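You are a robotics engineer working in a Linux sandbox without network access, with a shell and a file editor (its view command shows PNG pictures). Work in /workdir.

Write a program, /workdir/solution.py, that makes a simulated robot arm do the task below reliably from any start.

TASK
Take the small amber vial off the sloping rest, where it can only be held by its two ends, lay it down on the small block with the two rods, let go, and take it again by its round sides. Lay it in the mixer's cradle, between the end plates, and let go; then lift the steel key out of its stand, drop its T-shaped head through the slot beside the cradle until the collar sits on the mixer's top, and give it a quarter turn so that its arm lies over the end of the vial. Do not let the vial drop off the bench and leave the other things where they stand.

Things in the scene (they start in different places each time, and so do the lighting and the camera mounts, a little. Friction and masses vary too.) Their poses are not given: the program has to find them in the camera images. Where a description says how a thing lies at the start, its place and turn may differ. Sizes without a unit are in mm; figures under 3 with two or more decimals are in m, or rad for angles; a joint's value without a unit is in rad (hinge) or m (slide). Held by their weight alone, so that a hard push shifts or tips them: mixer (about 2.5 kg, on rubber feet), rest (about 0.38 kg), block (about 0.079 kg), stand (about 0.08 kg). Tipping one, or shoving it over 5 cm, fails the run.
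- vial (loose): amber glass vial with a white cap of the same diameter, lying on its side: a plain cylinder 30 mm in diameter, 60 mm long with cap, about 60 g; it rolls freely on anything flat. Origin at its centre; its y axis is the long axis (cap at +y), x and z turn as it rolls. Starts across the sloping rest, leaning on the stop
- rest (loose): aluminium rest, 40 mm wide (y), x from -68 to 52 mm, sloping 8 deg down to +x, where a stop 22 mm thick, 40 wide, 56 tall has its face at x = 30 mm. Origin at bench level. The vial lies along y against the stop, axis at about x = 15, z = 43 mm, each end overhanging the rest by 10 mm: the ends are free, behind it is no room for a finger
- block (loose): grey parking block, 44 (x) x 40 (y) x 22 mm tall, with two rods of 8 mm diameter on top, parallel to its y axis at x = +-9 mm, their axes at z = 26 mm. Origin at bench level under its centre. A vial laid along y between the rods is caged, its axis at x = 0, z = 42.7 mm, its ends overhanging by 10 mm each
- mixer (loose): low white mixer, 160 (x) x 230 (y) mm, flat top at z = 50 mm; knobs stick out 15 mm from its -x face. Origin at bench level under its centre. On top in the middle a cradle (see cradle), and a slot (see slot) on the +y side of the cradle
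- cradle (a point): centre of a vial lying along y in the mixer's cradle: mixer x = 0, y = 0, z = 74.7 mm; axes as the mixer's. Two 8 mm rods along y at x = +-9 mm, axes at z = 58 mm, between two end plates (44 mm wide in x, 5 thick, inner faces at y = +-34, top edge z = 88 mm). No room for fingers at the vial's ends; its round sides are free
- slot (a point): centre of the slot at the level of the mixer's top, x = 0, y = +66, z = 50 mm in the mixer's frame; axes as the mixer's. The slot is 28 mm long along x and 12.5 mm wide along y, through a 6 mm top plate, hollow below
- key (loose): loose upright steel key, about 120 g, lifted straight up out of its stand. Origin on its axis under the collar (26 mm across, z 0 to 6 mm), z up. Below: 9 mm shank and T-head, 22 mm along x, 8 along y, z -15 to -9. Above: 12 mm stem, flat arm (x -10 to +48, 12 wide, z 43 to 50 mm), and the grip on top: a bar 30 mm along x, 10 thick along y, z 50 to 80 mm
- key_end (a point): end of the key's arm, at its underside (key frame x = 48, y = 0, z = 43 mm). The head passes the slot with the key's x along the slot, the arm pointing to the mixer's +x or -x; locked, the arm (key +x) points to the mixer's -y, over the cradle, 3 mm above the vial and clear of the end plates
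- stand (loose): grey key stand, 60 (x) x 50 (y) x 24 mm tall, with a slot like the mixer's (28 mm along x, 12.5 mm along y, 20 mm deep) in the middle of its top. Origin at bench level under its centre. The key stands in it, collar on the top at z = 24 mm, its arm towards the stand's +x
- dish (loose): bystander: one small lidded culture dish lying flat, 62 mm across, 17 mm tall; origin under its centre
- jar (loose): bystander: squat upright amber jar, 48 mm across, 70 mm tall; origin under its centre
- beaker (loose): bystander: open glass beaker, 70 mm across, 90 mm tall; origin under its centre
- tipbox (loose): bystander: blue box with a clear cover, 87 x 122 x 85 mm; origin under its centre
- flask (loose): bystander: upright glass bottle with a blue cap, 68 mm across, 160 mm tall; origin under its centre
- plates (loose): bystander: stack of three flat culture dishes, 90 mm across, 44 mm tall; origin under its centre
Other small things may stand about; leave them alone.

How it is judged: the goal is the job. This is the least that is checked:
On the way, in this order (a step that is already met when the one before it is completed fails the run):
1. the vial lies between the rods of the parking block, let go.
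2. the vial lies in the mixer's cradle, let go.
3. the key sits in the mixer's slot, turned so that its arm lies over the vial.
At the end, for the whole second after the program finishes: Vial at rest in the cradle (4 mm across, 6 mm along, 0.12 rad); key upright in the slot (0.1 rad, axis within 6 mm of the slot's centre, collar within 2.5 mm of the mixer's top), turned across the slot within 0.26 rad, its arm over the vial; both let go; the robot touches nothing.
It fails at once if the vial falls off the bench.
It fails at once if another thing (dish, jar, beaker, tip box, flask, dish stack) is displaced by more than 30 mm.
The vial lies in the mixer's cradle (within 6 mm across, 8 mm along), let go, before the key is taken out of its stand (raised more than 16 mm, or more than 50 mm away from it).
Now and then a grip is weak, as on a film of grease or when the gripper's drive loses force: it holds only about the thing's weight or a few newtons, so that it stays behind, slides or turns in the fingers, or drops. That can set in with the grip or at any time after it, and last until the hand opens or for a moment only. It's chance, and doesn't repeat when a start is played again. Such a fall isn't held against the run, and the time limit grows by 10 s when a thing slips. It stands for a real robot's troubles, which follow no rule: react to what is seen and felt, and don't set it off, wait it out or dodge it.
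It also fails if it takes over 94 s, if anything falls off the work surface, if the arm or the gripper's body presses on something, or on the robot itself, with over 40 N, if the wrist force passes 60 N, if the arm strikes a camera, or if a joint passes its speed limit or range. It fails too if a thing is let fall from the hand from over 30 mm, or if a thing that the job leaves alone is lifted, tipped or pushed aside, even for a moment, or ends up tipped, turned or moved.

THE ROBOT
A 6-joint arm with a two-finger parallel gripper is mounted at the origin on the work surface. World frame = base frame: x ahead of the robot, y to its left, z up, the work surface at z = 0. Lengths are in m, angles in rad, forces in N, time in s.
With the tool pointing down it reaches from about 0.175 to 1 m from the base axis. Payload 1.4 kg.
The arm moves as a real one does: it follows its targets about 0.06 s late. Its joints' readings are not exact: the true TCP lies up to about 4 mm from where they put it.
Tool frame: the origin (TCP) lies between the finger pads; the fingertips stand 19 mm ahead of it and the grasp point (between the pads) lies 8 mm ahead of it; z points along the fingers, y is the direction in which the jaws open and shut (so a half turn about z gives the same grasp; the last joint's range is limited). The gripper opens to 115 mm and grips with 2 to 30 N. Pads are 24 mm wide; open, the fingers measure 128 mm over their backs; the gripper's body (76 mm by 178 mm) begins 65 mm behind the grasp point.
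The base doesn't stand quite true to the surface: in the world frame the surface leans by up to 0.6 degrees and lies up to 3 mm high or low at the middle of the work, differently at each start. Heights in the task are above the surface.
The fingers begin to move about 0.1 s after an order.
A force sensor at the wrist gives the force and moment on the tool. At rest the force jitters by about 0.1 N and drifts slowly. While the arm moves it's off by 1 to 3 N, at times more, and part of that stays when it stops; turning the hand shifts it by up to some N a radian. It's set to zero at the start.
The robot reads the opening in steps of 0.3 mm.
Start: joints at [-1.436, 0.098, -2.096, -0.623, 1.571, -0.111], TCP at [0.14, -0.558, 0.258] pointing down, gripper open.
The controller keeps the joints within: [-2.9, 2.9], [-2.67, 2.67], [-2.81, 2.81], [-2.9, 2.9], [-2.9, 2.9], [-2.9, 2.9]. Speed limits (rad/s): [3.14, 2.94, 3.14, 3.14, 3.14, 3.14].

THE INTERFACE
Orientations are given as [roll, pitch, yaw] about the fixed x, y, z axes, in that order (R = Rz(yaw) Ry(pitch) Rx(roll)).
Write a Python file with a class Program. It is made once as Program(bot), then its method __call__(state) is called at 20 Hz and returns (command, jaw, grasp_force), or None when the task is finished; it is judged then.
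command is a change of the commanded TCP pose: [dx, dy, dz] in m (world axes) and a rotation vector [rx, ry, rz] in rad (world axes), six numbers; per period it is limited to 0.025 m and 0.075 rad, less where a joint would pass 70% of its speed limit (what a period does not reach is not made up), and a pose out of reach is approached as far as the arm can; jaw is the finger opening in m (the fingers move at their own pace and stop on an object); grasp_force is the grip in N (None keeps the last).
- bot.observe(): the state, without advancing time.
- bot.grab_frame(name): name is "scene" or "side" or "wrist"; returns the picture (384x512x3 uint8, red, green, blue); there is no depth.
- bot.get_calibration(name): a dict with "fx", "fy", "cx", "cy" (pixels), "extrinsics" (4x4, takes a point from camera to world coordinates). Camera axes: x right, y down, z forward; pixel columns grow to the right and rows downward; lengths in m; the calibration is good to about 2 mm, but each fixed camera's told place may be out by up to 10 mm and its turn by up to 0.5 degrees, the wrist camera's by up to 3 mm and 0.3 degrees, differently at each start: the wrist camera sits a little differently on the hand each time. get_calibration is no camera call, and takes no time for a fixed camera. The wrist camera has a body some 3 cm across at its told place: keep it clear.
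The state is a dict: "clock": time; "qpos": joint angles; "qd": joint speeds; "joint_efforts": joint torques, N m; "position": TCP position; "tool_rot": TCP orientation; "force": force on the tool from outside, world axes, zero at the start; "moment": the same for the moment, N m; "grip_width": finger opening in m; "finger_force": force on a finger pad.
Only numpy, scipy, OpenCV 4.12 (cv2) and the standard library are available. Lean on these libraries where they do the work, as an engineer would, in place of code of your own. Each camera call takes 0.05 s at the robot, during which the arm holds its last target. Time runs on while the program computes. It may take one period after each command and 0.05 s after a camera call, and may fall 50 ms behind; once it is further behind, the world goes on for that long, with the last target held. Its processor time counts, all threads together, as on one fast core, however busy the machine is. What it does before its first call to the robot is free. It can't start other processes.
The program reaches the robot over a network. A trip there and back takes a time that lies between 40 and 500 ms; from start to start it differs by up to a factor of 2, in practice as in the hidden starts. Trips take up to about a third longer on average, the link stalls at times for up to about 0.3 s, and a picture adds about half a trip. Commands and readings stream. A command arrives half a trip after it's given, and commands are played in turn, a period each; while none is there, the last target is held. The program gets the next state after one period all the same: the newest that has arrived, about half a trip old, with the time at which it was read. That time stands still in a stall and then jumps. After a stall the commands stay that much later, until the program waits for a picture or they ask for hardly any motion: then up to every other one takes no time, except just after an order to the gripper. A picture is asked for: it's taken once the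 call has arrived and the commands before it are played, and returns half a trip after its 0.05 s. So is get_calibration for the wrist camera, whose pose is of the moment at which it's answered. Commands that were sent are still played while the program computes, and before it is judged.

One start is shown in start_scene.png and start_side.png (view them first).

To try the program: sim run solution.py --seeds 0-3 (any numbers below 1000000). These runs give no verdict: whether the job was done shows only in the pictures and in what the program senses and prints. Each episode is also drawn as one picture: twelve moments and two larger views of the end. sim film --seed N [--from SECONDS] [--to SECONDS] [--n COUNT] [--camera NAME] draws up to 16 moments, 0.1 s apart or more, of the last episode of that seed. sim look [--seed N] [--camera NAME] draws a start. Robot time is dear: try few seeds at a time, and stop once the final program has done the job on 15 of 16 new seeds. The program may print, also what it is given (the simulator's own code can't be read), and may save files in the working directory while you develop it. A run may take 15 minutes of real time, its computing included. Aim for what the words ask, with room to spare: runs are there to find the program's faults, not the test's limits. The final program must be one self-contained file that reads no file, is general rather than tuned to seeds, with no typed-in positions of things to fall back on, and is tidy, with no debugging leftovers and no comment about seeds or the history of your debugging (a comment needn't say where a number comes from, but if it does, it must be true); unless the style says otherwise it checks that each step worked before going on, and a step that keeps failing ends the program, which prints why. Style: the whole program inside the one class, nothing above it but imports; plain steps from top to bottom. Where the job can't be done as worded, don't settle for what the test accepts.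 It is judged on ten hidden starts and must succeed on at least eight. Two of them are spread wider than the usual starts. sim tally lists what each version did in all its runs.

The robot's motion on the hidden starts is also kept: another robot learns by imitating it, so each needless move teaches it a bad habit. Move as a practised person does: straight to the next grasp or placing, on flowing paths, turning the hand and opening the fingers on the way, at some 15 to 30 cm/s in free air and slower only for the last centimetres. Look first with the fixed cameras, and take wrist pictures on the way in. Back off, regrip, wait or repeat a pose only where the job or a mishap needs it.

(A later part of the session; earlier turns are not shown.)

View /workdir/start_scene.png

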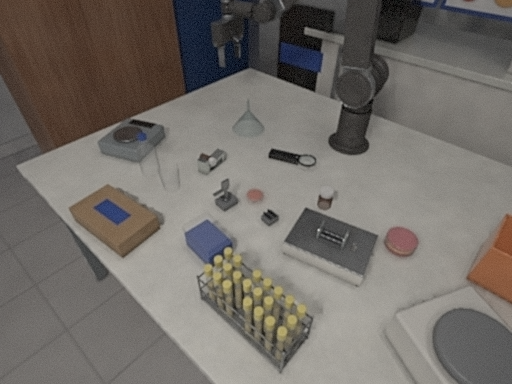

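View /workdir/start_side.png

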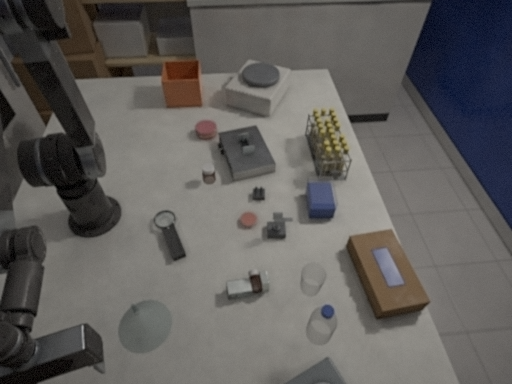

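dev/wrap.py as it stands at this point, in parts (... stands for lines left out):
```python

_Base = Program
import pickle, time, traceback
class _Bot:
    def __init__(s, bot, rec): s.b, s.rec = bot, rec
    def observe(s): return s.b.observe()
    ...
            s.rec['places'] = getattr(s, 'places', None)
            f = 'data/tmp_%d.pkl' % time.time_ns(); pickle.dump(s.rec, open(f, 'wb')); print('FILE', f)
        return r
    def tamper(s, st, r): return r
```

```bash
cd /workdir; python3 - <<'E'
s=open('solution.py').read()
tail=s[s.index('    # ---------------------------------------------------------------- pictures'):]
head='''import itertools
from types import SimpleNamespace

import cv2
import numpy as np
from scipy.ndimage import convolve1d
from scipy.spatial import ConvexHull
from scipy.spatial.transform import Rotation


class Program:
    """Vial from the rest to the block to the mixer's cradle, then lock it in with the key.

    Poses are 4x4 matrices. Things are found by matching the edges of their stated shapes: roughly in
    the fixed cameras, exactly in a wrist picture on the way in. Whatever moves the arm is a generator
    that yields one command per period.
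    """

    PERIOD = 0.05
    FAST, BRISK, NEAR, FEEL, CREEP = 0.28, 0.16, 0.08, 0.03, 0.012  # m/s
    TURN_RATE = 1.35                                                # rad/s
    GRIP, FIRM_GRIP, TOUCH = 14.0, 28.0, 5.0                        # N
    TWIST_LIMIT = 2.75                                              # rad, kept inside the last joint's range
    TRIES = 5
    # Where the vial's centre or the key's origin lies in each fixture's frame.
    SEATS = {"vial": {"rest": (0, 0, 0.043), "block": (0, 0, 0.0427), "mixer": (0, 0, 0.0747)},
             "key": {"stand": (0, 0, 0.024), "mixer": (0, 0.066, 0.05)}}

    class Mishap(Exception):
        """A step did not come out as planned."""

    def __init__(self, bot):
        cv2.setNumThreads(1)
        self.build_models()
        self.bot = bot
        self.state = bot.observe()
        self.aim = self.coordinates(self.hand())
        self.jaw, self.force = self.state["grip_width"], self.GRIP
        self.held = None     # the grip on the thing in the hand
        self.things = {}     # pose of the vial or key, while it lies as last seen
        self.last_held = {}  # where the hand was when it last had the vial or key
        self.script = self.job()

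    def __call__(self, state):
        self.state = state
        return next(self.script, None)

    # ---------------------------------------------------------------- the job

    def job(self):
        self.survey()
        self.calibrate_wrist()
        for step in (self.park_vial, self.cradle_vial, self.lock_key):
            for _ in range(self.TRIES):
                try:
                    yield from step()
                    break
                except self.Mishap as mishap:
                    print(f"{self.state['clock']:.1f} s, {step.__name__}: {mishap}")
                    self.things.clear()
            else:
                print(f"Giving up: {step.__name__} failed {self.TRIES} times.")
                break
        if not self.held:
            yield from self.glide((self.raised(self.target(), 0.05), self.BRISK))

    def park_vial(self):
        """Take the vial by its ends and lay it on the block."""
        if not self.held:
            yield from self.find("vial", "rest")
            if self.is_seated("vial", "block"):
                return
            yield from self.take(self.vial_grip(by_ends=True))
        yield from self.lay_vial("block")

    def cradle_vial(self):
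        """Take the vial by its round sides and lay it in the cradle."""
        while not (self.held and self.held.width < 0.045):
            if self.held:  # only the ends of a dropped vial could be reached
                yield from self.lay_vial("block")
            yield from self.find("vial", "block")
            if self.is_seated("vial", "mixer"):
                return
            yield from self.take(self.vial_grip(by_ends=False))
        yield from self.lay_vial("mixer")

    def lock_key(self):
        """Take the key, put it through the slot and turn it over the vial."""
        in_slot = False
        if not self.held:
            yield from self.find("key", "stand")
            if self.is_locked():
                return
            in_slot = self.is_seated("key", "mixer")
            yield from self.take(self.key_grip())
        if not in_slot:
            yield from self.insert_key()
        if self.held.width > 0.02:  # picked up from lying flat: change to the usual grip for the turn
            yield from self.release(0.05)
            self.things["key"] = self.level(self.hand() @ self.last_grip.in_hand)
            yield from self.look_again("key")
            yield from self.take(self.key_grip())
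        yield from self.turn_key()

    def lay_vial(self, fixture):
        flip = self.pose(yaw=0 if abs(self.twist(self.hand_for(self.seat("vial", fixture)))) < self.TWIST_LIMIT else np.pi)
        yield from self.visit(fixture, lambda: self.hand_for(self.seat("vial", fixture) @ flip))
        goal = self.hand_for(self.seat("vial", fixture) @ flip)
        yield from self.glide((self.above(goal), self.BRISK), (self.raised(goal, 0.025), self.BRISK),
                              (self.raised(goal, 0.005), self.NEAR), (goal, self.FEEL), feel=True)
        if self.aim[2] - goal[2, 3] > 0.006:
            raise self.Mishap(f"the vial met something above its seat on the {fixture}")
        laid = self.level(self.hand() @ self.held.in_hand)
        yield from self.release(self.held.width + 0.016)
        if not (self.spot("vial", self.wrist_view(), [laid], 0.004, 0.0007) and self.is_seated("vial", fixture)):
            raise self.Mishap(f"the vial does not lie between the rods of the {fixture}")

    def insert_key(self):
        flip = min((self.pose(yaw=yaw) for yaw in (0, np.pi)),
                   key=lambda flip: abs(self.twist(self.hand_for(self.seat("key", "mixer") @ flip))))
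        speed = self.FEEL if self.held.width < 0.02 else self.CREEP
        for x, y in ((0, 0), (0, 0), (0, 0.0025), (0, -0.0025), (0.004, 0), (-0.004, 0)):
            yield from self.visit("mixer", lambda: self.hand_for(self.seat("key", "mixer") @ flip))
            goal = self.hand_for(self.seat("key", "mixer") @ flip @ self.pose((x, y, -0.001)))
            yield from self.glide((self.raised(goal, 0.048), self.BRISK), (self.raised(goal, 0.02), self.NEAR), (goal, speed), feel=True)
            if self.aim[2] - goal[2, 3] < 0.005:
                return
            print(f"{self.state['clock']:.1f} s: the key's head caught on the slot's rim")
            speed = self.CREEP
        raise self.Mishap("the key does not go through the slot")

    def turn_key(self):
        key, locked = self.target() @ self.held.in_hand, self.locked_pose()
        turns = np.linspace(0, self.yaw_of(self.inverse(key) @ locked), 7)[1:]
        yield from self.glide(*[(self.hand_for(pose), self.NEAR) for pose in self.turned(key, turns)])
        yield from self.release(0.028)
        if not (self.spot("key", self.wrist_view(), self.turned(locked, np.arange(-0.2, 0.21, 0.1)), 0.004, 0.002) and self.is_locked()):
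            raise self.Mishap("the key's arm does not lie over the vial")

    def seat(self, name, fixture):
        return self.places[fixture] @ self.pose(self.SEATS[name][fixture])

    def locked_pose(self):
        return self.seat("key", "mixer") @ self.pose(yaw=-np.pi / 2)

    def is_seated(self, name, fixture):
        offset = self.inverse(self.seat(name, fixture)) @ self.things[name]
        axis, room = (1, (0.006, 0.008, 0.007)) if name == "vial" else (2, (0.006, 0.005, 0.004))
        return np.all(np.abs(offset[:3, 3]) < room) and abs(offset[axis, axis]) > np.cos(0.12)

    def is_locked(self):
        return self.is_seated("key", "mixer") and abs(self.yaw_of(self.inverse(self.locked_pose()) @ self.things["key"])) < 0.15

    # ---------------------------------------------------------------- choosing a grip

    def grip(self, name, pose, in_hand, width, opening, cost=0.0, force=GRIP):
        """One way to take a thing: its pose in the hand, and the hand pose and finger openings that go with it."""
        return SimpleNamespace(name=name, hand=pose @ self.inverse(in_hand), in_hand=in_hand, width=width, opening=opening, cost=cost, force=force)

    def vial_grip(self, by_ends):
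        """By the ends or the round sides as asked, leaning or taking the other way only if something is in the way."""
        grips = []
        for quarter, lean in itertools.product(range(4), (0, 0.25, -0.25, 0.5, -0.5)):
            in_hand = self.pose((0, 0, 0.011), yaw=quarter * np.pi / 2, roll=np.pi)
            ends = quarter % 2 == 0
            cost = abs(lean) + 2 * (ends != by_ends) + 0.05 * (quarter == 3)
            if not ends and abs(self.twist(self.seat("vial", "mixer") @ self.inverse(in_hand))) > self.TWIST_LIMIT:
                cost += 0.2
            grips.append(self.grip("vial", self.things["vial"] @ self.pose(pitch=lean), in_hand, *((0.06, 0.078) if ends else (0.03, 0.046)), cost))
        return self.best_grip(grips)

    def key_grip(self):
        """From above by the bar's flats; a key lying flat is taken across the bar, at a slant that lets the hand stand it up."""
        key = self.things["key"]
        if key[2, 2] > 0.8:
            return self.best_grip([self.grip("key", key, self.pose((0, 0, 0.074), yaw=yaw, roll=np.pi), 0.01, 0.03) for yaw in (0, np.pi)])
        grips = []
        for yaw, slant in itertools.product((-np.pi / 2, np.pi / 2), (0.65, 0.5)):
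            pad_corner = self.pose(yaw=0 if key[2, 1] > 0 else np.pi) @ self.pose((0, -0.0035, 0.07), roll=np.pi / 2 + slant)
            in_hand = self.inverse(pad_corner @ self.pose((0, -0.012, -0.019), yaw=yaw))
            grips.append(self.grip("key", key, in_hand, 0.03, 0.048, 0.5 * (yaw > 0) - slant, self.FIRM_GRIP))
        return self.best_grip(grips)

    def best_grip(self, grips):
        name = grips[0].name
        loose = not any(self.is_seated(name, fixture) for fixture in self.SEATS[name])
        for grip in grips:
            grip.cost += 0.05 * abs(self.coordinates(grip.hand)[3] - self.aim[3]) + 100 * (abs(self.twist(grip.hand)) > self.TWIST_LIMIT)
            grip.cost += 0.5 * self.obstruction(grip, loose)
        return min(grips, key=lambda grip: grip.cost)

    def obstruction(self, grip, loose):
        """How many points of the open hand would lie in a known thing or, away from the seats, in anything that stood there at the start."""
        half = grip.opening * 500
        points = self.apply(grip.hand, np.vstack([
            self.box((-12, 0, 12), (-half - 8, -half, half, half + 8), (19, 5, -10, -25, -40)),
            self.box((-38, 0, 38), np.linspace(-89, 89, 9), (-57, -75)),
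            self.box((-15, 15), (-15, 15), (-15, 15)) + self.mount[:3, 3]]))
        blocked = (points[:, 2] < self.places["block"][2, 3] - 0.003).astype(float)
        for name, fixture in (("bare rest", "rest"), ("block", "block"), ("mixer", "mixer"), ("flask", "flask"),
                              ("stand" if grip.name == "vial" else "bare stand", "stand")):
            model = self.models[name]
            depth = self.apply(self.inverse(self.places[fixture]), points) @ model.planes[:, :3].T + model.planes[:, 3]
            blocked += np.maximum.reduceat(depth, model.first_plane, axis=1).min(axis=1) < 0.002
        if loose:
            blocked += 0.4 * np.min([self.sample(view, "clutter", points[None]) for view in self.fixed_views], axis=0)[0]
        return blocked.sum()

    # ---------------------------------------------------------------- handling

    def take(self, grip):
        start, end = self.aim, self.coordinates(grip.hand)
        turn, lift = (end - start) * (0, 0, 0, 1, 1, 1), np.array([0, 0, 0.034, 0, 0, 0])
        if start[2] > end[2] + 0.03:
            legs = [grip.opening, (self.above(grip.hand), self.BRISK), (self.raised(grip.hand, 0.015), self.BRISK)]
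        elif np.linalg.norm(turn) > 0.15 or np.linalg.norm(end[:2] - start[:2]) > 0.006:
            # Hop over the thing to its other sides; fingers wider than the vial's diagonal may turn as they rise.
            early = 0.2 if self.jaw > 0.07 else 0.0
            legs = [(self.matrix(start + lift + early * turn), self.BRISK), (self.matrix((start + end) / 2 + lift), self.BRISK),
                    grip.opening, (self.matrix(end + lift - 0.08 * turn), self.BRISK), (self.raised(grip.hand, 0.012), self.BRISK)]
        else:
            legs = []
        self.last_held[grip.name] = grip.hand
        touched = yield from self.glide(*legs, (grip.hand, self.NEAR), feel=True)
        if touched and self.aim[2] > end[2] + 0.005:
            yield from self.glide((self.raised(self.target(), 0.05), self.BRISK))
            raise self.Mishap(f"a finger met something on the way down to the {grip.name}")

        self.jaw, self.force, widths = 0.0, grip.force, []
        while len(widths) < 30 and not (len(widths) > 3 and widths[-1] < grip.width + 0.004 and widths[-2] - widths[-1] < 0.0007):
            yield from self.wait(self.PERIOD)
            widths.append(self.state["grip_width"])
        self.last_grip = grip
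        if abs(widths[-1] - grip.width) > 0.004:
            raise self.Mishap(f"the fingers closed to {widths[-1] * 1000:.0f} mm on the {grip.name}")
        grip.width, grip.hand = widths[-1], self.target()
        self.held = grip
        del self.things[grip.name]

    def release(self, opening):
        self.held, self.jaw = None, opening
        yield from self.wait(self.PERIOD * 3 + max(opening - self.state["grip_width"], 0) / 0.15)

    def watch_grip(self, velocity):
        """Stop if the thing has left the fingers; put it back if the grip turns weak before it is off its seat."""
        held = self.held
        if self.state["grip_width"] < held.width - 0.005:
            self.held, self.jaw = None, held.opening
            if velocity[2] > -0.001:
                for share in (0.8, 0.6, 0.4, 0.2):
                    yield self.command(self.aim + share * velocity)
            else:
                yield from self.back_off()
            raise self.Mishap(f"the {held.name} slipped out of the fingers")
        self.last_held[held.name] = self.hand()
        if self.state["finger_force"] < 0.4 * held.force and 0 < velocity[2] and np.linalg.norm(self.aim[:3] - held.hand[:3, 3]) < 0.014:
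            self.held = None
            yield from self.glide((held.hand, self.NEAR))
            raise self.Mishap(f"the grip on the {held.name} is weak")

    def check_hold(self, view):
        """Measure how the thing lies in the hand: between the pads it can slide, and turn about the jaws' axis."""
        held, hand = self.held, self.hand()
        model, across = self.models[held.name], np.abs(held.in_hand[1, :3]) > 0.7
        spread = np.r_[np.where(across, 0.0005, 0.002), np.where(across, 0.02, 0.003)]
        pose, quality = self.fit(model, view, hand @ held.in_hand, spread)
        turns = [0] if held.width > 0.045 else np.arange(-0.72, 0.73, 0.08)
        pivot = self.pose((0, 0, 0.01))
        guesses = [hand @ pivot @ self.pose(pitch=turn) @ self.inverse(pivot) @ held.in_hand for turn in turns]
        shifts = (self.grid(0.016, 0.014, 0.002)[..., (0, 2, 1)] + (0, 0, 0.008)) @ hand[:3, :3].T
        slipped, slipped_quality = self.fit(model, view, self.search(model, [view], guesses, shifts)[0], spread)
        if slipped_quality > quality + 0.08:
            pose = slipped
        held.in_hand = self.inverse(hand) @ pose
        view.blockers.append((model, pose))

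    def hand_for(self, pose):
        """The hand pose that puts the held thing at this pose."""
        return pose @ self.inverse(self.held.in_hand)

    # ---------------------------------------------------------------- motion

    def approach(self, goal):
        """Travel clear of everything to just short of the goal, and take a wrist picture there."""
        start = self.target()
        key_held = bool(self.held) and self.held.name == "key"
        route = np.linspace(start[:2, 3], goal[:2, 3], 30)
        tall = [0.09] + [height for name, reach, height in (("flask", 0.1, 0.16), ("stand", 0.09, 0.0 if key_held else 0.104))
                         if np.linalg.norm(route - self.places[name][:2, 3], axis=1).min() < reach]
        hanging = 0.089 if key_held else 0.026 if self.held else 0.019
        height = max(max(tall) + hanging + 0.018, goal[2, 3] + 0.062)
        rise, legs = height - start[2, 3], []
        if rise > 0.01:
            legs += [(self.raised(start, min(0.02, rise)), self.BRISK), (self.raised(start, rise), self.FAST)]
        way = (route[-1] - route[0]) / max(np.linalg.norm(route[-1] - route[0]), 0.06)
        legs += [(self.pose((*(-short * way), height - goal[2, 3])) @ goal, speed) for short, speed in ((0.04, self.FAST), (0.02, self.NEAR))]
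        yield from self.glide(*legs)
        return self.wrist_view()

    def above(self, goal):
        """The point over the goal where the way in from the present height turns straight down."""
        return self.raised(goal, max(self.aim[2] - goal[2, 3] - 0.025, 0.03))

    def glide(self, *legs, feel=False):
        """Follow (pose, speed) legs with rounded corners; a bare number among them sets the jaw from there on.

        With feel, stop on meeting something below, and return whether that happened.
        """
        knots, times, orders = [self.aim], [0.0], []
        for leg in legs:
            if np.isscalar(leg):
                orders.append((times[-1], leg))
                continue
            knots.append(self.coordinates(leg[0]))
            change = knots[-1] - knots[-2]
            rate = self.TURN_RATE * (1 if np.linalg.norm(change[4:]) < 0.2 else 0.7)
            times.append(times[-1] + max(np.linalg.norm(change[:3]) / leg[1], np.linalg.norm(change[3:]) / rate, 1e-3))
        ticks = np.arange(-3, times[-1] / self.PERIOD + (17 if feel else 5)) * self.PERIOD
        window = np.hanning(11)[1:-1]
        path = np.transpose([np.interp(ticks, times, column) for column in np.transpose(knots)])
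        path = convolve1d(path, window / window.sum(), axis=0, mode="nearest")
        forces = []
        for tick, point in zip(ticks, path):
            while orders and orders[0][0] <= tick:
                self.jaw = orders.pop(0)[1]
            velocity = point - self.aim
            yield self.command(point)
            if self.held:
                yield from self.watch_grip(velocity)
            forces.append(self.state["force"][2])
            if feel and forces[-1] - np.median(forces) > self.TOUCH:
                yield from self.back_off()
                return True
            if feel and np.allclose(point, path[-1], atol=1e-6) and self.state["position"][2] < point[2] + 0.004:
                break
        return False

    def back_off(self):
        """The commands run ahead of the arm: take them back up to the height that it has reached."""
        height = self.state["position"][2]
        while self.aim[2] < height - 1e-6:
            yield self.command(self.aim + (0, 0, min(height - self.aim[2], 0.012), 0, 0, 0))

    def wait(self, seconds):
        for _ in range(round(seconds / self.PERIOD)):
            yield self.command(self.aim)

    def command(self, point):
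        turn = Rotation.from_matrix(self.matrix(point)[:3, :3] @ self.target()[:3, :3].T).as_rotvec()
        step, self.aim = point[:3] - self.aim[:3], point
        return np.r_[step, turn], self.jaw, self.force

    def hand(self):
        return self.pose(self.state["position"], *self.state["tool_rot"][::-1])

    def target(self):
        return self.matrix(self.aim)

    def matrix(self, point):
        return self.pose(point[:3], point[3], point[4], point[5] + np.pi)

    def coordinates(self, pose):
        """A hand pose as position, yaw, pitch and roll from pointing down; the yaw is the one the last joint can reach."""
        roll, pitch, _ = Rotation.from_matrix(pose[:3, :3] * (1, -1, -1)).as_euler("xyz")
        return np.r_[pose[:3, 3], self.heading(pose) + self.twist(pose), pitch, roll]

    def twist(self, pose):
        """The hand's yaw relative to the arm, which is what the last joint has to supply."""
        return (self.yaw_of(pose) - self.heading(pose) + np.pi) % (2 * np.pi) - np.pi

    @staticmethod
    def heading(pose):
        """The first joint's angle for a hand pose: the wrist sits 64 mm to the side of the arm's plane."""
        return np.arctan2(pose[1, 3], pose[0, 3]) - 0.064 / np.hypot(*pose[:2, 3])

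    # ---------------------------------------------------------------- finding the fixtures

    def survey(self):
        """Find the mixer, rest, stand, block and flask with the two fixed cameras."""
        views = self.fixed_views = [self.fixed_view(name) for name in ("scene", "side")]
        mixer, ahead = self.models["mixer"], np.array([0.55, 0, 0])
        rough = self.search(mixer, views, self.turned(self.pose(ahead), np.arange(-1.5, 1.55, 0.1)), self.grid(0.28, 0.5, 0.014), 48)[0]

        # Each camera's told place is a little off: shift both until they agree on the mixer.
        seen = []
        for view in views:
            pose = self.search(mixer, [view], self.turned(rough, np.arange(-0.12, 0.13, 0.04)), self.grid(0.03, 0.03, 0.003), 128)[0]
            seen.append(self.fit(mixer, view, pose, (0.01, 0.01, 1e-4, 1e-4, 1e-4, 0.05), (2, 1.5, 1))[0])
        for view, pose in zip(views, seen):
            view.pose = self.pose(self.mean(seen)[:3, 3] - pose[:3, 3]) @ view.pose
        self.places, self.spares = {"mixer": self.mean(seen)}, {"mixer": []}

        # Spots of the right shade are the candidates; the edges decide between them.
        area = self.grid(0.3, 0.51, 0.006) + ahead
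        taken = np.all(np.abs(self.apply(self.inverse(self.places["mixer"]), area)[..., :2]) < (0.1, 0.135), axis=2)
        for name, shade, height, size, count, trust, yaws in (("rest", "amber", 0.047, 4, 4, 0.3, np.arange(-1.5, 1.6, 0.2)),
                                                              ("stand", "grey", 0.015, 7, 10, 0.1, np.arange(-1.5, 1.6, 0.25)),
                                                              ("block", "grey", 0.015, 5, 5, 0.5, np.arange(-0.75, 0.8, 0.25))):
            model, options = self.models[name], []
            for spot, cue in self.peaks(np.where(taken, -1, self.blobs(views, shade, area + (0, 0, height), size)), area, count):
                pose = self.search(model, views, self.turned(self.pose(spot), yaws), self.grid(0.021, 0.021, 0.003))[0]
                poses, scores = zip(*[self.search(model, [view], self.turned(pose, (-0.1, 0, 0.1)), self.grid(0.008, 0.008, 0.002), 128)
                                      for view in views])
                options.append(((np.mean(scores) + min(scores)) / 2 + trust * cue, self.mean(poses)))
            self.places[name], *self.spares[name] = [pose for _, pose in sorted(options, key=lambda option: -option[0])[:3]]
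            taken |= np.linalg.norm(area - self.places[name][:3, 3], axis=2) < 0.05
        self.places["flask"] = self.pose(self.peaks(self.blobs(views, "blue", area + (0, 0, 0.152), 5), area, 1)[0][0])

    def calibrate_wrist(self):
        """Correct the wrist camera's told mount by where it sees the finger pads."""
        image, self.wrist = self.bot.grab_frame("wrist"), self.bot.get_calibration("wrist")
        self.state = self.bot.observe()
        told = self.inverse(self.hand()) @ self.wrist["extrinsics"]
        view = self.make_view(image, dict(self.wrist, extrinsics=told))
        gap = self.state["grip_width"] * 500 + 0.2
        pads = self.model([self.box((-10.75, 10.75), (side * gap, side * (gap + 3)), (-28, 18.5)) for side in (-1, 1)], 0.001)
        shifts = self.grid(0.006, 0.005, 0.00075) + np.arange(-0.006, 0.004, 0.00075)[:, None, None, None] * (0, 0, 1)
        pose = self.search(pads, [view], [np.eye(4)], shifts, 150)[0]
        pose, quality = self.fit(pads, view, pose, [0.003] * 6, (2, 1.5, 1.5, 1))
        self.mount = self.inverse(pose) @ told if quality > 0.6 else told

    def visit(self, fixture, goal):
        """Go to a fixture and measure its pose; if it is not there, try the survey's other candidates. goal() gives the hand pose."""
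        first = self.places[fixture]
        for self.places[fixture] in [first] + self.spares[fixture]:
            view = yield from self.approach(goal())
            if self.held:
                self.check_hold(view)
            if self.locate(fixture, view):
                self.spares[fixture] = []
                return view
        self.places[fixture] = first
        raise self.Mishap(f"the wrist camera does not find the {fixture}")

    def locate(self, fixture, view):
        model, guess = self.models[fixture], self.places[fixture]
        if fixture == "mixer" and self.held.name == "key":
            view.blockers.append((self.models["vial"], self.seat("vial", "mixer")))
        flips = {"block": (0, np.pi / 2), "mixer": (0,)}.get(fixture, (0, np.pi))
        yaws = np.add.outer(flips, np.arange(-0.3, 0.31, 0.06)).ravel()
        pose, score = self.search(model, [view], self.turned(guess, yaws), self.grid(0.03, 0.03, 0.002), 120)
        if fixture == "block" and pose[0, 0] < 0:
            pose = pose @ self.pose(yaw=np.pi)
        pose, quality = self.fit(model, view, pose, (0.005, 0.005, 0.002, 0.008, 0.008, 0.1))
        if quality < 0.55:
            return False
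        if fixture == "rest":  # the first close look also tells roughly how far off the survey is
            for other in self.places:
                self.places[other] = self.pose(0.5 * (pose[:3, 3] - guess[:3, 3])) @ self.places[other]
        self.places[fixture] = pose
        return True

    # ---------------------------------------------------------------- finding the vial and the key

    def find(self, name, home):
        """Measure the pose of the vial or key: at its home the first time, after a mishap wherever it has come to lie."""
        if name in self.things:
            return
        if name not in self.last_held:
            self.things[name] = self.seat(name, home)
            grip = self.vial_grip(by_ends=True) if name == "vial" else self.key_grip()
            self.jaw = grip.opening
            view = yield from self.visit(home, lambda: self.seat(name, home) @ self.inverse(grip.in_hand))
        else:
            yield from self.release(self.last_grip.opening)
            view = self.wrist_view()
        if self.spot_in_seat(name, view, 0.06):
            return

        below = self.last_held.get(name, self.hand())[:2, 3]
        lookout = self.matrix(np.r_[below, 0.21, np.clip(self.aim[3], -1.5, 1.5), 0, 0])
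        yield from self.glide((self.raised(self.target(), max(0.17 - self.aim[2], 0)), self.BRISK), (lookout, self.BRISK))
        view = self.wrist_view()
        if not self.spot_in_seat(name, view, 0.2):
            self.things[name] = self.hunt_vial(view) if name == "vial" else self.hunt_key(view)
        yield from self.look_again(name, by_ends=home == "rest")

    def look_again(self, name, by_ends=True):
        """Go in on a thing whose pose is roughly known and measure it; a vial must also have stopped rolling."""
        for _ in range(8):
            grip = self.vial_grip(by_ends) if name == "vial" else self.key_grip()
            self.jaw = grip.opening
            view = yield from self.approach(grip.hand)
            if self.spot_in_seat(name, view, 0.06):
                return
            if name == "vial":
                self.things[name] = self.hunt_vial(view)
            guesses = self.turned_flat(self.things[name], np.add.outer((0, np.pi) if name == "vial" else (0,), np.arange(-0.2, 0.21, 0.05)).ravel())
            if not self.spot(name, view, guesses, 0.018, 0.003):
                raise self.Mishap(f"the wrist camera does not find the {name}")
            if name == "key":
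                return
            before = self.things[name]
            yield from self.wait(0.3)
            if self.spot(name, self.wrist_view(), [before], 0.018, 0.0005) and np.linalg.norm((self.things[name] - before)[:2, 3]) < 0.0015 \\
                    and np.linalg.norm(before[:2, 3] - self.aim[:2]) < 0.05:
                return
        raise self.Mishap("the vial keeps rolling")

    def spot_in_seat(self, name, view, within):
        """Look for the vial or key in the seats near the hand."""
        for fixture in self.SEATS[name]:
            seat = self.seat(name, fixture)
            yaws = np.arange(-np.pi, np.pi, np.pi / 24) if (name, fixture) == ("key", "mixer") else (0, np.pi)
            if np.linalg.norm(seat[:2, 3] - self.aim[:2]) < within and self.spot(name, view, self.turned(seat, yaws), 0.006, 0.001):
                return True
        return False

    def spot(self, name, view, guesses, reach, height_spread):
        """Look for the vial or key near some guesses, and note its pose if it is there."""
        model = self.models[name]
        fixtures = [("bare rest", "rest"), ("bare stand", "stand"), ("mixer", "mixer")]
        view = SimpleNamespace(**vars(view))
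        view.blockers = view.blockers + [(self.models[shape], self.places[fixture]) for shape, fixture in fixtures
                                         if np.linalg.norm(self.places[fixture][:3, 3] - guesses[0][:3, 3]) < 0.11]
        pose = self.search(model, [view], guesses, self.grid(reach, reach, 0.0015), 100)[0]
        upward = np.abs(pose[2, :3]) > 0.7
        tilts = (0.01, 0.001, 0.01) if name == "vial" else (0.01, 0.01, 0.01)
        pose, quality = self.fit(model, view, pose, np.r_[np.where(upward, height_spread, 0.003), np.where(upward, 0.06, tilts)])
        if quality < 0.55 or (name == "vial" and self.amber_share(view, pose) < 0.4):
            return False
        self.things[name] = pose
        return True

    def amber_share(self, view, vial):
        self.add_shades(view, 61)
        return self.sample(view, "amber", self.apply(vial, self.box((-6, 0, 6), (-18, -10, -2, 6), (4,)))[None]).mean()

    def hunt_vial(self, wrist):
        """The best match among the amber spots that were not there at the start, in all three cameras."""
        views = [self.add_shades(wrist, 61)] + [self.fixed_view(name) for name in ("scene", "side")]
        for view, early in zip(views[1:], self.fixed_views):
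            view.pose = early.pose
        area = self.grid(0.48, 0.78, 0.006) + (0.48, 0, 0)
        area[..., 2] = self.support(area) + 0.015
        now = [np.maximum(self.blobs([view], "amber", area, 5), 0) for view in views]
        early = cv2.dilate(np.maximum(*[self.sample(view, "amber", area) for view in self.fixed_views]), np.ones((3, 3)))
        options = []
        for spot, cue in self.peaks(np.sum(now, axis=0) * (1 - 0.8 * early), area, 4):
            guesses = self.turned(self.pose(spot), np.arange(-np.pi, np.pi, np.pi / 16))
            pose, score = self.search(self.models["vial"], views, guesses, self.grid(0.018, 0.018, 0.002))
            options.append((3 * score + cue, pose))
        return max(options, key=lambda option: option[0])[1]

    def hunt_key(self, view):
        """The best match for the key lying on either flat side below the hand."""
        model, options = self.models["key"], []
        area = self.grid(0.13, 0.13, 0.0025) + (*self.aim[:2], 0)
        area[..., 2] = self.support(area)
        middle = area[len(area) // 2, len(area) // 2]
        for side, yaw in itertools.product((0, np.pi), np.arange(-np.pi, np.pi, np.pi / 24)):
            lying = self.pose(middle + (0, 0, 0.0093), yaw, roll=np.pi / 2 + 0.108) @ self.pose((0, 0, -0.04), side)
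            options.append(self.search(model, [view], [lying], area - middle))
        fits = [self.fit(model, view, pose, (0.003, 0.002, 0.003, 0.01, 0.08, 0.01)) for pose, _ in sorted(options, key=lambda option: -option[1])[:6]]
        return max(fits, key=lambda fit: fit[1])[0]

    def support(self, points):
        """Height of the bench, or of the mixer's top, under each point."""
        mixer = self.places["mixer"]
        on_mixer = np.all(np.abs(self.apply(self.inverse(mixer), points)[..., :2]) < (0.08, 0.115), axis=-1)
        return np.where(on_mixer, mixer[2, 3] + 0.05, self.places["block"][2, 3])

'''
tail=tail.replace('''- pictures

''','''- pictures

    def fixed_view(self, name):
        return self.add_shades(self.make_view(self.bot.grab_frame(name), self.bot.get_calibration(name)), 15)

    def wrist_view(self):
        image = self.bot.grab_frame("wrist")
        self.state = self.bot.observe()
        hand = self.hand()
        self.aim = self.aim + 0.6 * np.r_[hand[:3, 3] - self.aim[:3], 0, 0, 0]  # the summed commands may drift from the arm
        view = self.make_view(image, dict(self.wrist, extrinsics=hand @ self.mount))
        finger = self.pose((0, self.state["grip_width"] / 2, 0))
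        view.blockers = [(self.models["finger"], pose @ finger) for pose in self.turned(hand, (0, np.pi))]
        view.last_row = 335  # below this the gripper fills the picture
        return view

''')
a=tail.index('    @staticmethod\n    def shades');b=tail.index('    def search')
tail=tail[:a]+'''    @staticmethod
    def add_shades(view, window):
        """Note how amber, dark grey, blue or simply unlike the bench around it each pixel is, from 0 to 1."""
        small = cv2.resize(view.image, None, fx=0.25, fy=0.25, interpolation=cv2.INTER_AREA)
        bench = cv2.resize(cv2.medianBlur(small, window), view.image.shape[1::-1]).astype(np.float32)
        ratio = cv2.log((cv2.GaussianBlur(view.image, (0, 0), 1.0).astype(np.float32) + 10) / (bench + 10))
        dark = np.clip((-ratio[..., 1] - 0.15) / 0.45, 0, 1)
        red = cv2.GaussianBlur(ratio[..., 0] - ratio[..., 1], (0, 0), 0.8)
        blue = ratio[..., 2] - ratio[..., 1]
        view.shades = dict(amber=dark * np.clip((red - 0.03) / 0.1, 0, 1),
                           grey=dark * np.clip((0.09 - red) / 0.06, 0, 1) * np.clip(2 - np.abs(blue) / 0.12, 0, 1),
                           blue=np.clip((blue - red - 0.15) / 0.25, 0, 1),
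                           clutter=np.clip((np.abs(ratio[..., 1]) + 2 * np.abs(blue - red) - 0.1) / 0.15, 0, 1))
        return view

    def sample(self, view, shade, area):
        return cv2.remap(view.shades[shade], self.project(view, area).astype(np.float32), None, cv2.INTER_LINEAR)

    def blobs(self, views, shade, area, size):
        """How much each point of a grid looks like a spot of this shade, so many cells across, in all the views."""
        maps = [self.sample(view, shade, area) for view in views]
        maps = [cv2.blur(each, (size, size)) - cv2.blur(each, (3 * size, 3 * size)) for each in maps]
        return (np.mean(maps, axis=0) + np.min(maps, axis=0)) / 2

    @staticmethod
    def peaks(cue, area, count):
        """The grid points with the highest cue, well apart, each with its cue."""
        found = []
        for _ in range(count):
            best = np.unravel_index(cue.argmax(), cue.shape)
            found.append((area[best], cue[best]))
            cue = np.where(np.hypot(area[..., 0] - area[best][0], area[..., 1] - area[best][1]) < 0.045, -1, cue)
        return found

'''+tail[b:]
tail=tail.replace("(0, 15, 0), 15), rod((0, 15, 0)","(0, 14.3, 0), 15), rod((0, 14.3, 0)")
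a=tail.index('        shapes = dict(');b=tail.index('        self.models =')
tail=tail[:a]+'''        rest, stand = [ramp, box((15, 37), (-20, 20), (0, 56))], [box((-30, 30), (-25, 25), (0, 24))]
        shapes = {
            "vial": vial, "key": key, "bare rest": rest, "bare stand": stand,
            "rest": rest + [solid + self.SEATS["vial"]["rest"] for solid in vial],
            "stand": stand + [solid + self.SEATS["key"]["stand"] for solid in key[2:]],
            "block": [box((-22, 22), (-20, 20), (0, 22))] + [rod((x, -20, 26), (x, 20, 26), 4) for x in (-9, 9)],
            "mixer": [box((-80, 80), (-115, 115), (4, 50)), box((-14, 14), (59.75, 72.25), (49.9, 50.1)),
                      box((-22, 22), (34, 39), (50, 88)), box((-22, 22), (-39, -34), (50, 88)),
                      rod((-9, -34, 58), (-9, 34, 58), 4), rod((9, -34, 58), (9, 34, 58), 4)],
            # These two only hide or obstruct, and are drawn on the large side.
            "flask": [np.vstack([rod((0, 0, 0), (0, 0, 105), 42), rod((0, 0, 0), (0, 0, 164), 22)])],
            "finger": [np.vstack([box((-14, 14), (-1, 8), (20, 21)), box((-14, 14), (-1, 18), (-60, -59))])]}
'''+tail[b:]
tail=tail.replace("return self.nudged(guess, step), weights.mean()","return self.nudged(guess, step), weights.sum() / max(len(weights), 40)")
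tail=tail.replace('''    def level(self''','''    def turned_flat(self, pose, yaws):
        """The pose turned about the vertical through its origin."""
        return [self.pose(pose[:3, 3], yaw) @ self.pose(-pose[:3, 3]) @ pose for yaw in yaws]

    def mean(self, poses):
        return self.pose(np.mean([pose[:3, 3] for pose in poses], axis=0), np.mean([self.yaw_of(pose) for pose in poses]))

    def level(self''')
open('solution.py','w').write(head+tail)

w=open('dev/wrap.py').read()
w=w.replace("    def tamper","""    def note(s, text, pose):
        print('  %.2f %s' % (s.state['clock'], text), (pose[:3, 3] * 1000).round(1), Rotation.from_matrix(pose[:3, :3]).as_euler('xyz', degrees=True).round(1))
    def locate(s, f, view):
        g = s.places[f]; r = super().locate(f, view); s.note('%s %s q=%.2f' % (f, r, s.rec['fits'][-1][-1][1]), s.inverse(g) @ s.places[f]); return r
    def spot(s, n, view, g, *a):
        r = super().spot(n, view, g, *a); P, q = s.rec['fits'][-1][-1]
        s.note('spot %s %s q=%.2f a=%.2f at %s' % (n, r, q, s.amber_share(view, P) if n == 'vial' and not r else -1, (P[:3,3]*1000).round()), s.inverse(g[0]) @ P); return r
    def check_hold(s, view):
        g = s.held.in_hand; super().check_hold(view); s.note('hold %.2f %.2f' % (s.rec['fits'][-2][-1][1], s.rec['fits'][-1][-1][1]), s.inverse(g) @ s.held.in_hand)
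    def take(s, g):
        c = s.coordinates(g.hand); print('  %.2f take %s w=%.3f cost %.2f ypr' % (s.state['clock'], g.name, g.width, g.cost), c[3:].round(2)); yield from super().take(g)
    def tamper""")
w=w.replace("import pickle, time, traceback","import pickle, time, traceback\nnp.set_printoptions(suppress=True)")
open('dev/wrap.py','w').write(w)
E
cat > dev/t9.py <<'E'
import sys;sys.path.insert(0,'.')
import pickle,cv2,glob,time,numpy as np
from solution import Program
from types import SimpleNamespace as NS
cv2.setNumThreads(1)
V=Program.__new__(Program);V.build_models()
import builtins,solution
opts=[]
def sorted2(o,key):
    r=sorted(o,key=key);opts.append((r[0][0],r[1][0]));return r
solution.sorted=sorted2
ims=[]
for f in sys.argv[1:]:
    d=pickle.load(open(f,'rb'))
    if 'pics' in d: d={n:([p[1] for p in d['pics'] if p[0]==n][0],d['cal'][n]) for n in('scene','side')}
    V.bot=NS(grab_frame=lambda n:d[n][0],get_calibration=lambda n:d[n][1])
    t=time.process_time();opts.clear();V.survey()
    print(f,' | '.join('%.2f %.2f'%o for o in opts),'margins',np.round([a-b for a,b in opts],2),round(time.process_time()-t,2))
    v=V.fixed_views[1];a=cv2.convertScaleAbs(cv2.resize(v.image[:,:,::-1],None,fx=2,fy=2),alpha=1.4)
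    for n,p in V.places.items():
        for u,w in V.project(v,V.apply(p,V.outline(V.models[n],p,v)[0]))*2: cv2.circle(a,(int(u),int(w)),1,dict(stand=(0,0,255),block=(255,0,0)).get(n,(0,255,0)),-1)
    ims.append(cv2.resize(a[160:700,300:780],None,fx=.5,fy=.5,interpolation=cv2.INTER_AREA))
while len(ims)%8: ims.append(ims[0]*0)
cv2.imwrite('m1.png',np.vstack([np.hstack(ims[i:i+8]) for i in range(0,len(ims),8)]))
E
OMP_NUM_THREADS=1 python3 dev/t9.py $(ls -v data/start_*) data/run_[0-7].pkl
```

View /workdir/m1.png

```text
data/start_0.pkl 0.38 0.18 | 0.36 0.24 | 0.60 0.39 margins [0.21 0.12 0.21] 0.49
data/start_1.pkl 0.61 0.19 | 0.41 0.25 | 0.63 0.55 margins [0.42 0.16 0.08] 0.5
data/start_2.pkl 0.53 0.26 | 0.36 0.27 | 0.51 0.45 margins [0.27 0.1  0.06] 0.51
data/start_3.pkl 0.66 0.27 | 0.42 0.28 | 0.73 0.57 margins [0.39 0.14 0.16] 0.48
data/start_4.pkl 0.37 0.20 | 0.41 0.29 | 0.69 0.36 margins [0.17 0.13 0.33] 0.44
data/start_5.pkl 0.46 0.18 | 0.47 0.28 | 0.63 0.39 margins [0.28 0.19 0.25] 0.48
data/start_6.pkl 0.60 0.21 | 0.42 0.37 | 0.72 0.53 margins [0.39 0.05 0.19] 0.5
data/start_7.pkl 0.57 0.22 | 0.41 0.26 | 0.63 0.30 margins [0.35 0.15 0.33] 0.53
data/start_8.pkl 0.43 0.22 | 0.37 0.24 | 0.72 0.53 margins [0.21 0.13 0.18] 0.52
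data/start_9.pkl 0.50 0.18 | 0.37 0.21 | 0.62 0.45 margins [0.32 0.16 0.17] 0.49
data/start_10.pkl 0.43 0.20 | 0.40 0.22 | 0.54 0.44 margins [0.23 0.18 0.1 ] 0.52
data/start_11.pkl 0.49 0.16 | 0.40 0.25 | 0.69 0.52 margins [0.33 0.15 0.17] 0.48
data/start_12.pkl 0.43 0.21 | 0.35 0.23 | 0.57 0.54 margins [0.22 0.12 0.03] 0.47
data/start_13.pkl 0.40 0.27 | 0.38 0.29 | 0.77 0.36 margins [0.13 0.09 0.41] 0.48
data/start_14.pkl 0.46 0.21 | 0.32 0.27 | 0.73 0.59 margins [0.24 0.05 0.14] 0.47
data/start_15.pkl 0.49 0.23 | 0.34 0.22 | 0.73 0.58 margins [0.26 0.12 0.15] 0.48
data/start_16.pkl 0.54 0.24 | 0.41 0.21 | 0.67 0.57 margins [0.3  0.21 0.11] 0.53
data/start_17.pkl 0.45 0.18 | 0.40 0.25 | 0.73 0.42 margins [0.27 0.15 0.31] 0.48
data/start_18.pkl 0.51 0.25 | 0.41 0.28 | 0.71 0.42 margins [0.25 0.13 0.29] 0.52
data/start_19.pkl 0.49 0.25 | 0.43 0.38 | 0.73 0.55 margins [0.24 0.06 0.18] 0.46
data/start_20.pkl 0.45 0.19 | 0.43 0.25 | 0.68 0.35 margins [0.27 0.18 0.34] 0.46
data/start_21.pkl 0.58 0.21 | 0.43 0.37 | 0.72 0.54 margins [0.38 0.06 0.18] 0.46
data/start_22.pkl 0.44 0.18 | 0.33 0.24 | 0.68 0.52 margins [0.27 0.09 0.17] 0.52
data/start_23.pkl 0.58 0.22 | 0.33 0.29 | 0.70 0.54 margins [0.36 0.04 0.16] 0.46
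data/start_24.pkl 0.54 0.21 | 0.40 0.37 | 0.70 0.57 margins [0.33 0.03 0.13] 0.5
data/start_25.pkl 0.48 0.22 | 0.33 0.28 | 0.64 0.57 margins [0.27 0.05 0.07] 0.48
data/start_26.pkl 0.58 0.24 | 0.42 0.27 | 0.66 0.54 margins [0.34 0.14 0.13] 0.46
data/start_27.pkl 0.59 0.20 | 0.36 0.21 | 0.67 0.45 margins [0.38 0.15 0.23] 0.5
data/start_28.pkl 0.48 0.19 | 0.38 0.21 | 0.69 0.29 margins [0.29 0.17 0.41] 0.49
data/start_29.pkl 0.46 0.24 | 0.37 0.33 | 0.73 0.41 margins [0.22 0.03 0.32] 0.49
data/start_30.pkl 0.58 0.25 | 0.40 0.28 | 0.75 0.56 margins [0.33 0.11 0.19] 0.47
data/start_31.pkl 0.41 0.20 | 0.40 0.36 | 0.79 0.47 margins [0.21 0.04 0.33] 0.5
data/run_0.pkl 0.38 0.18 | 0.36 0.24 | 0.60 0.39 margins [0.21 0.12 0.21] 0.48
data/run_1.pkl 0.61 0.19 | 0.41 0.25 | 0.63 0.55 margins [0.42 0.16 0.08] 0.47
data/run_2.pkl 0.53 0.26 | 0.36 0.27 | 0.51 0.45 margins [0.27 0.1  0.06] 0.43
data/run_3.pkl 0.66 0.27 | 0.42 0.28 | 0.73 0.57 margins [0.39 0.14 0.16] 0.46
data/run_4.pkl 0.37 0.20 | 0.41 0.29 | 0.69 0.36 margins [0.17 0.13 0.33] 0.48
data/run_5.pkl 0.46 0.18 | 0.47 0.28 | 0.63 0.39 margins [0.28 0.19 0.25] 0.5
data/run_6.pkl 0.60 0.21 | 0.42 0.37 | 0.72 0.53 margins [0.39 0.05 0.19] 0.48
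data/run_7.pkl 0.57 0.22 | 0.41 0.26 | 0.63 0.30 margins [0.35 0.15 0.33] 0.49
```

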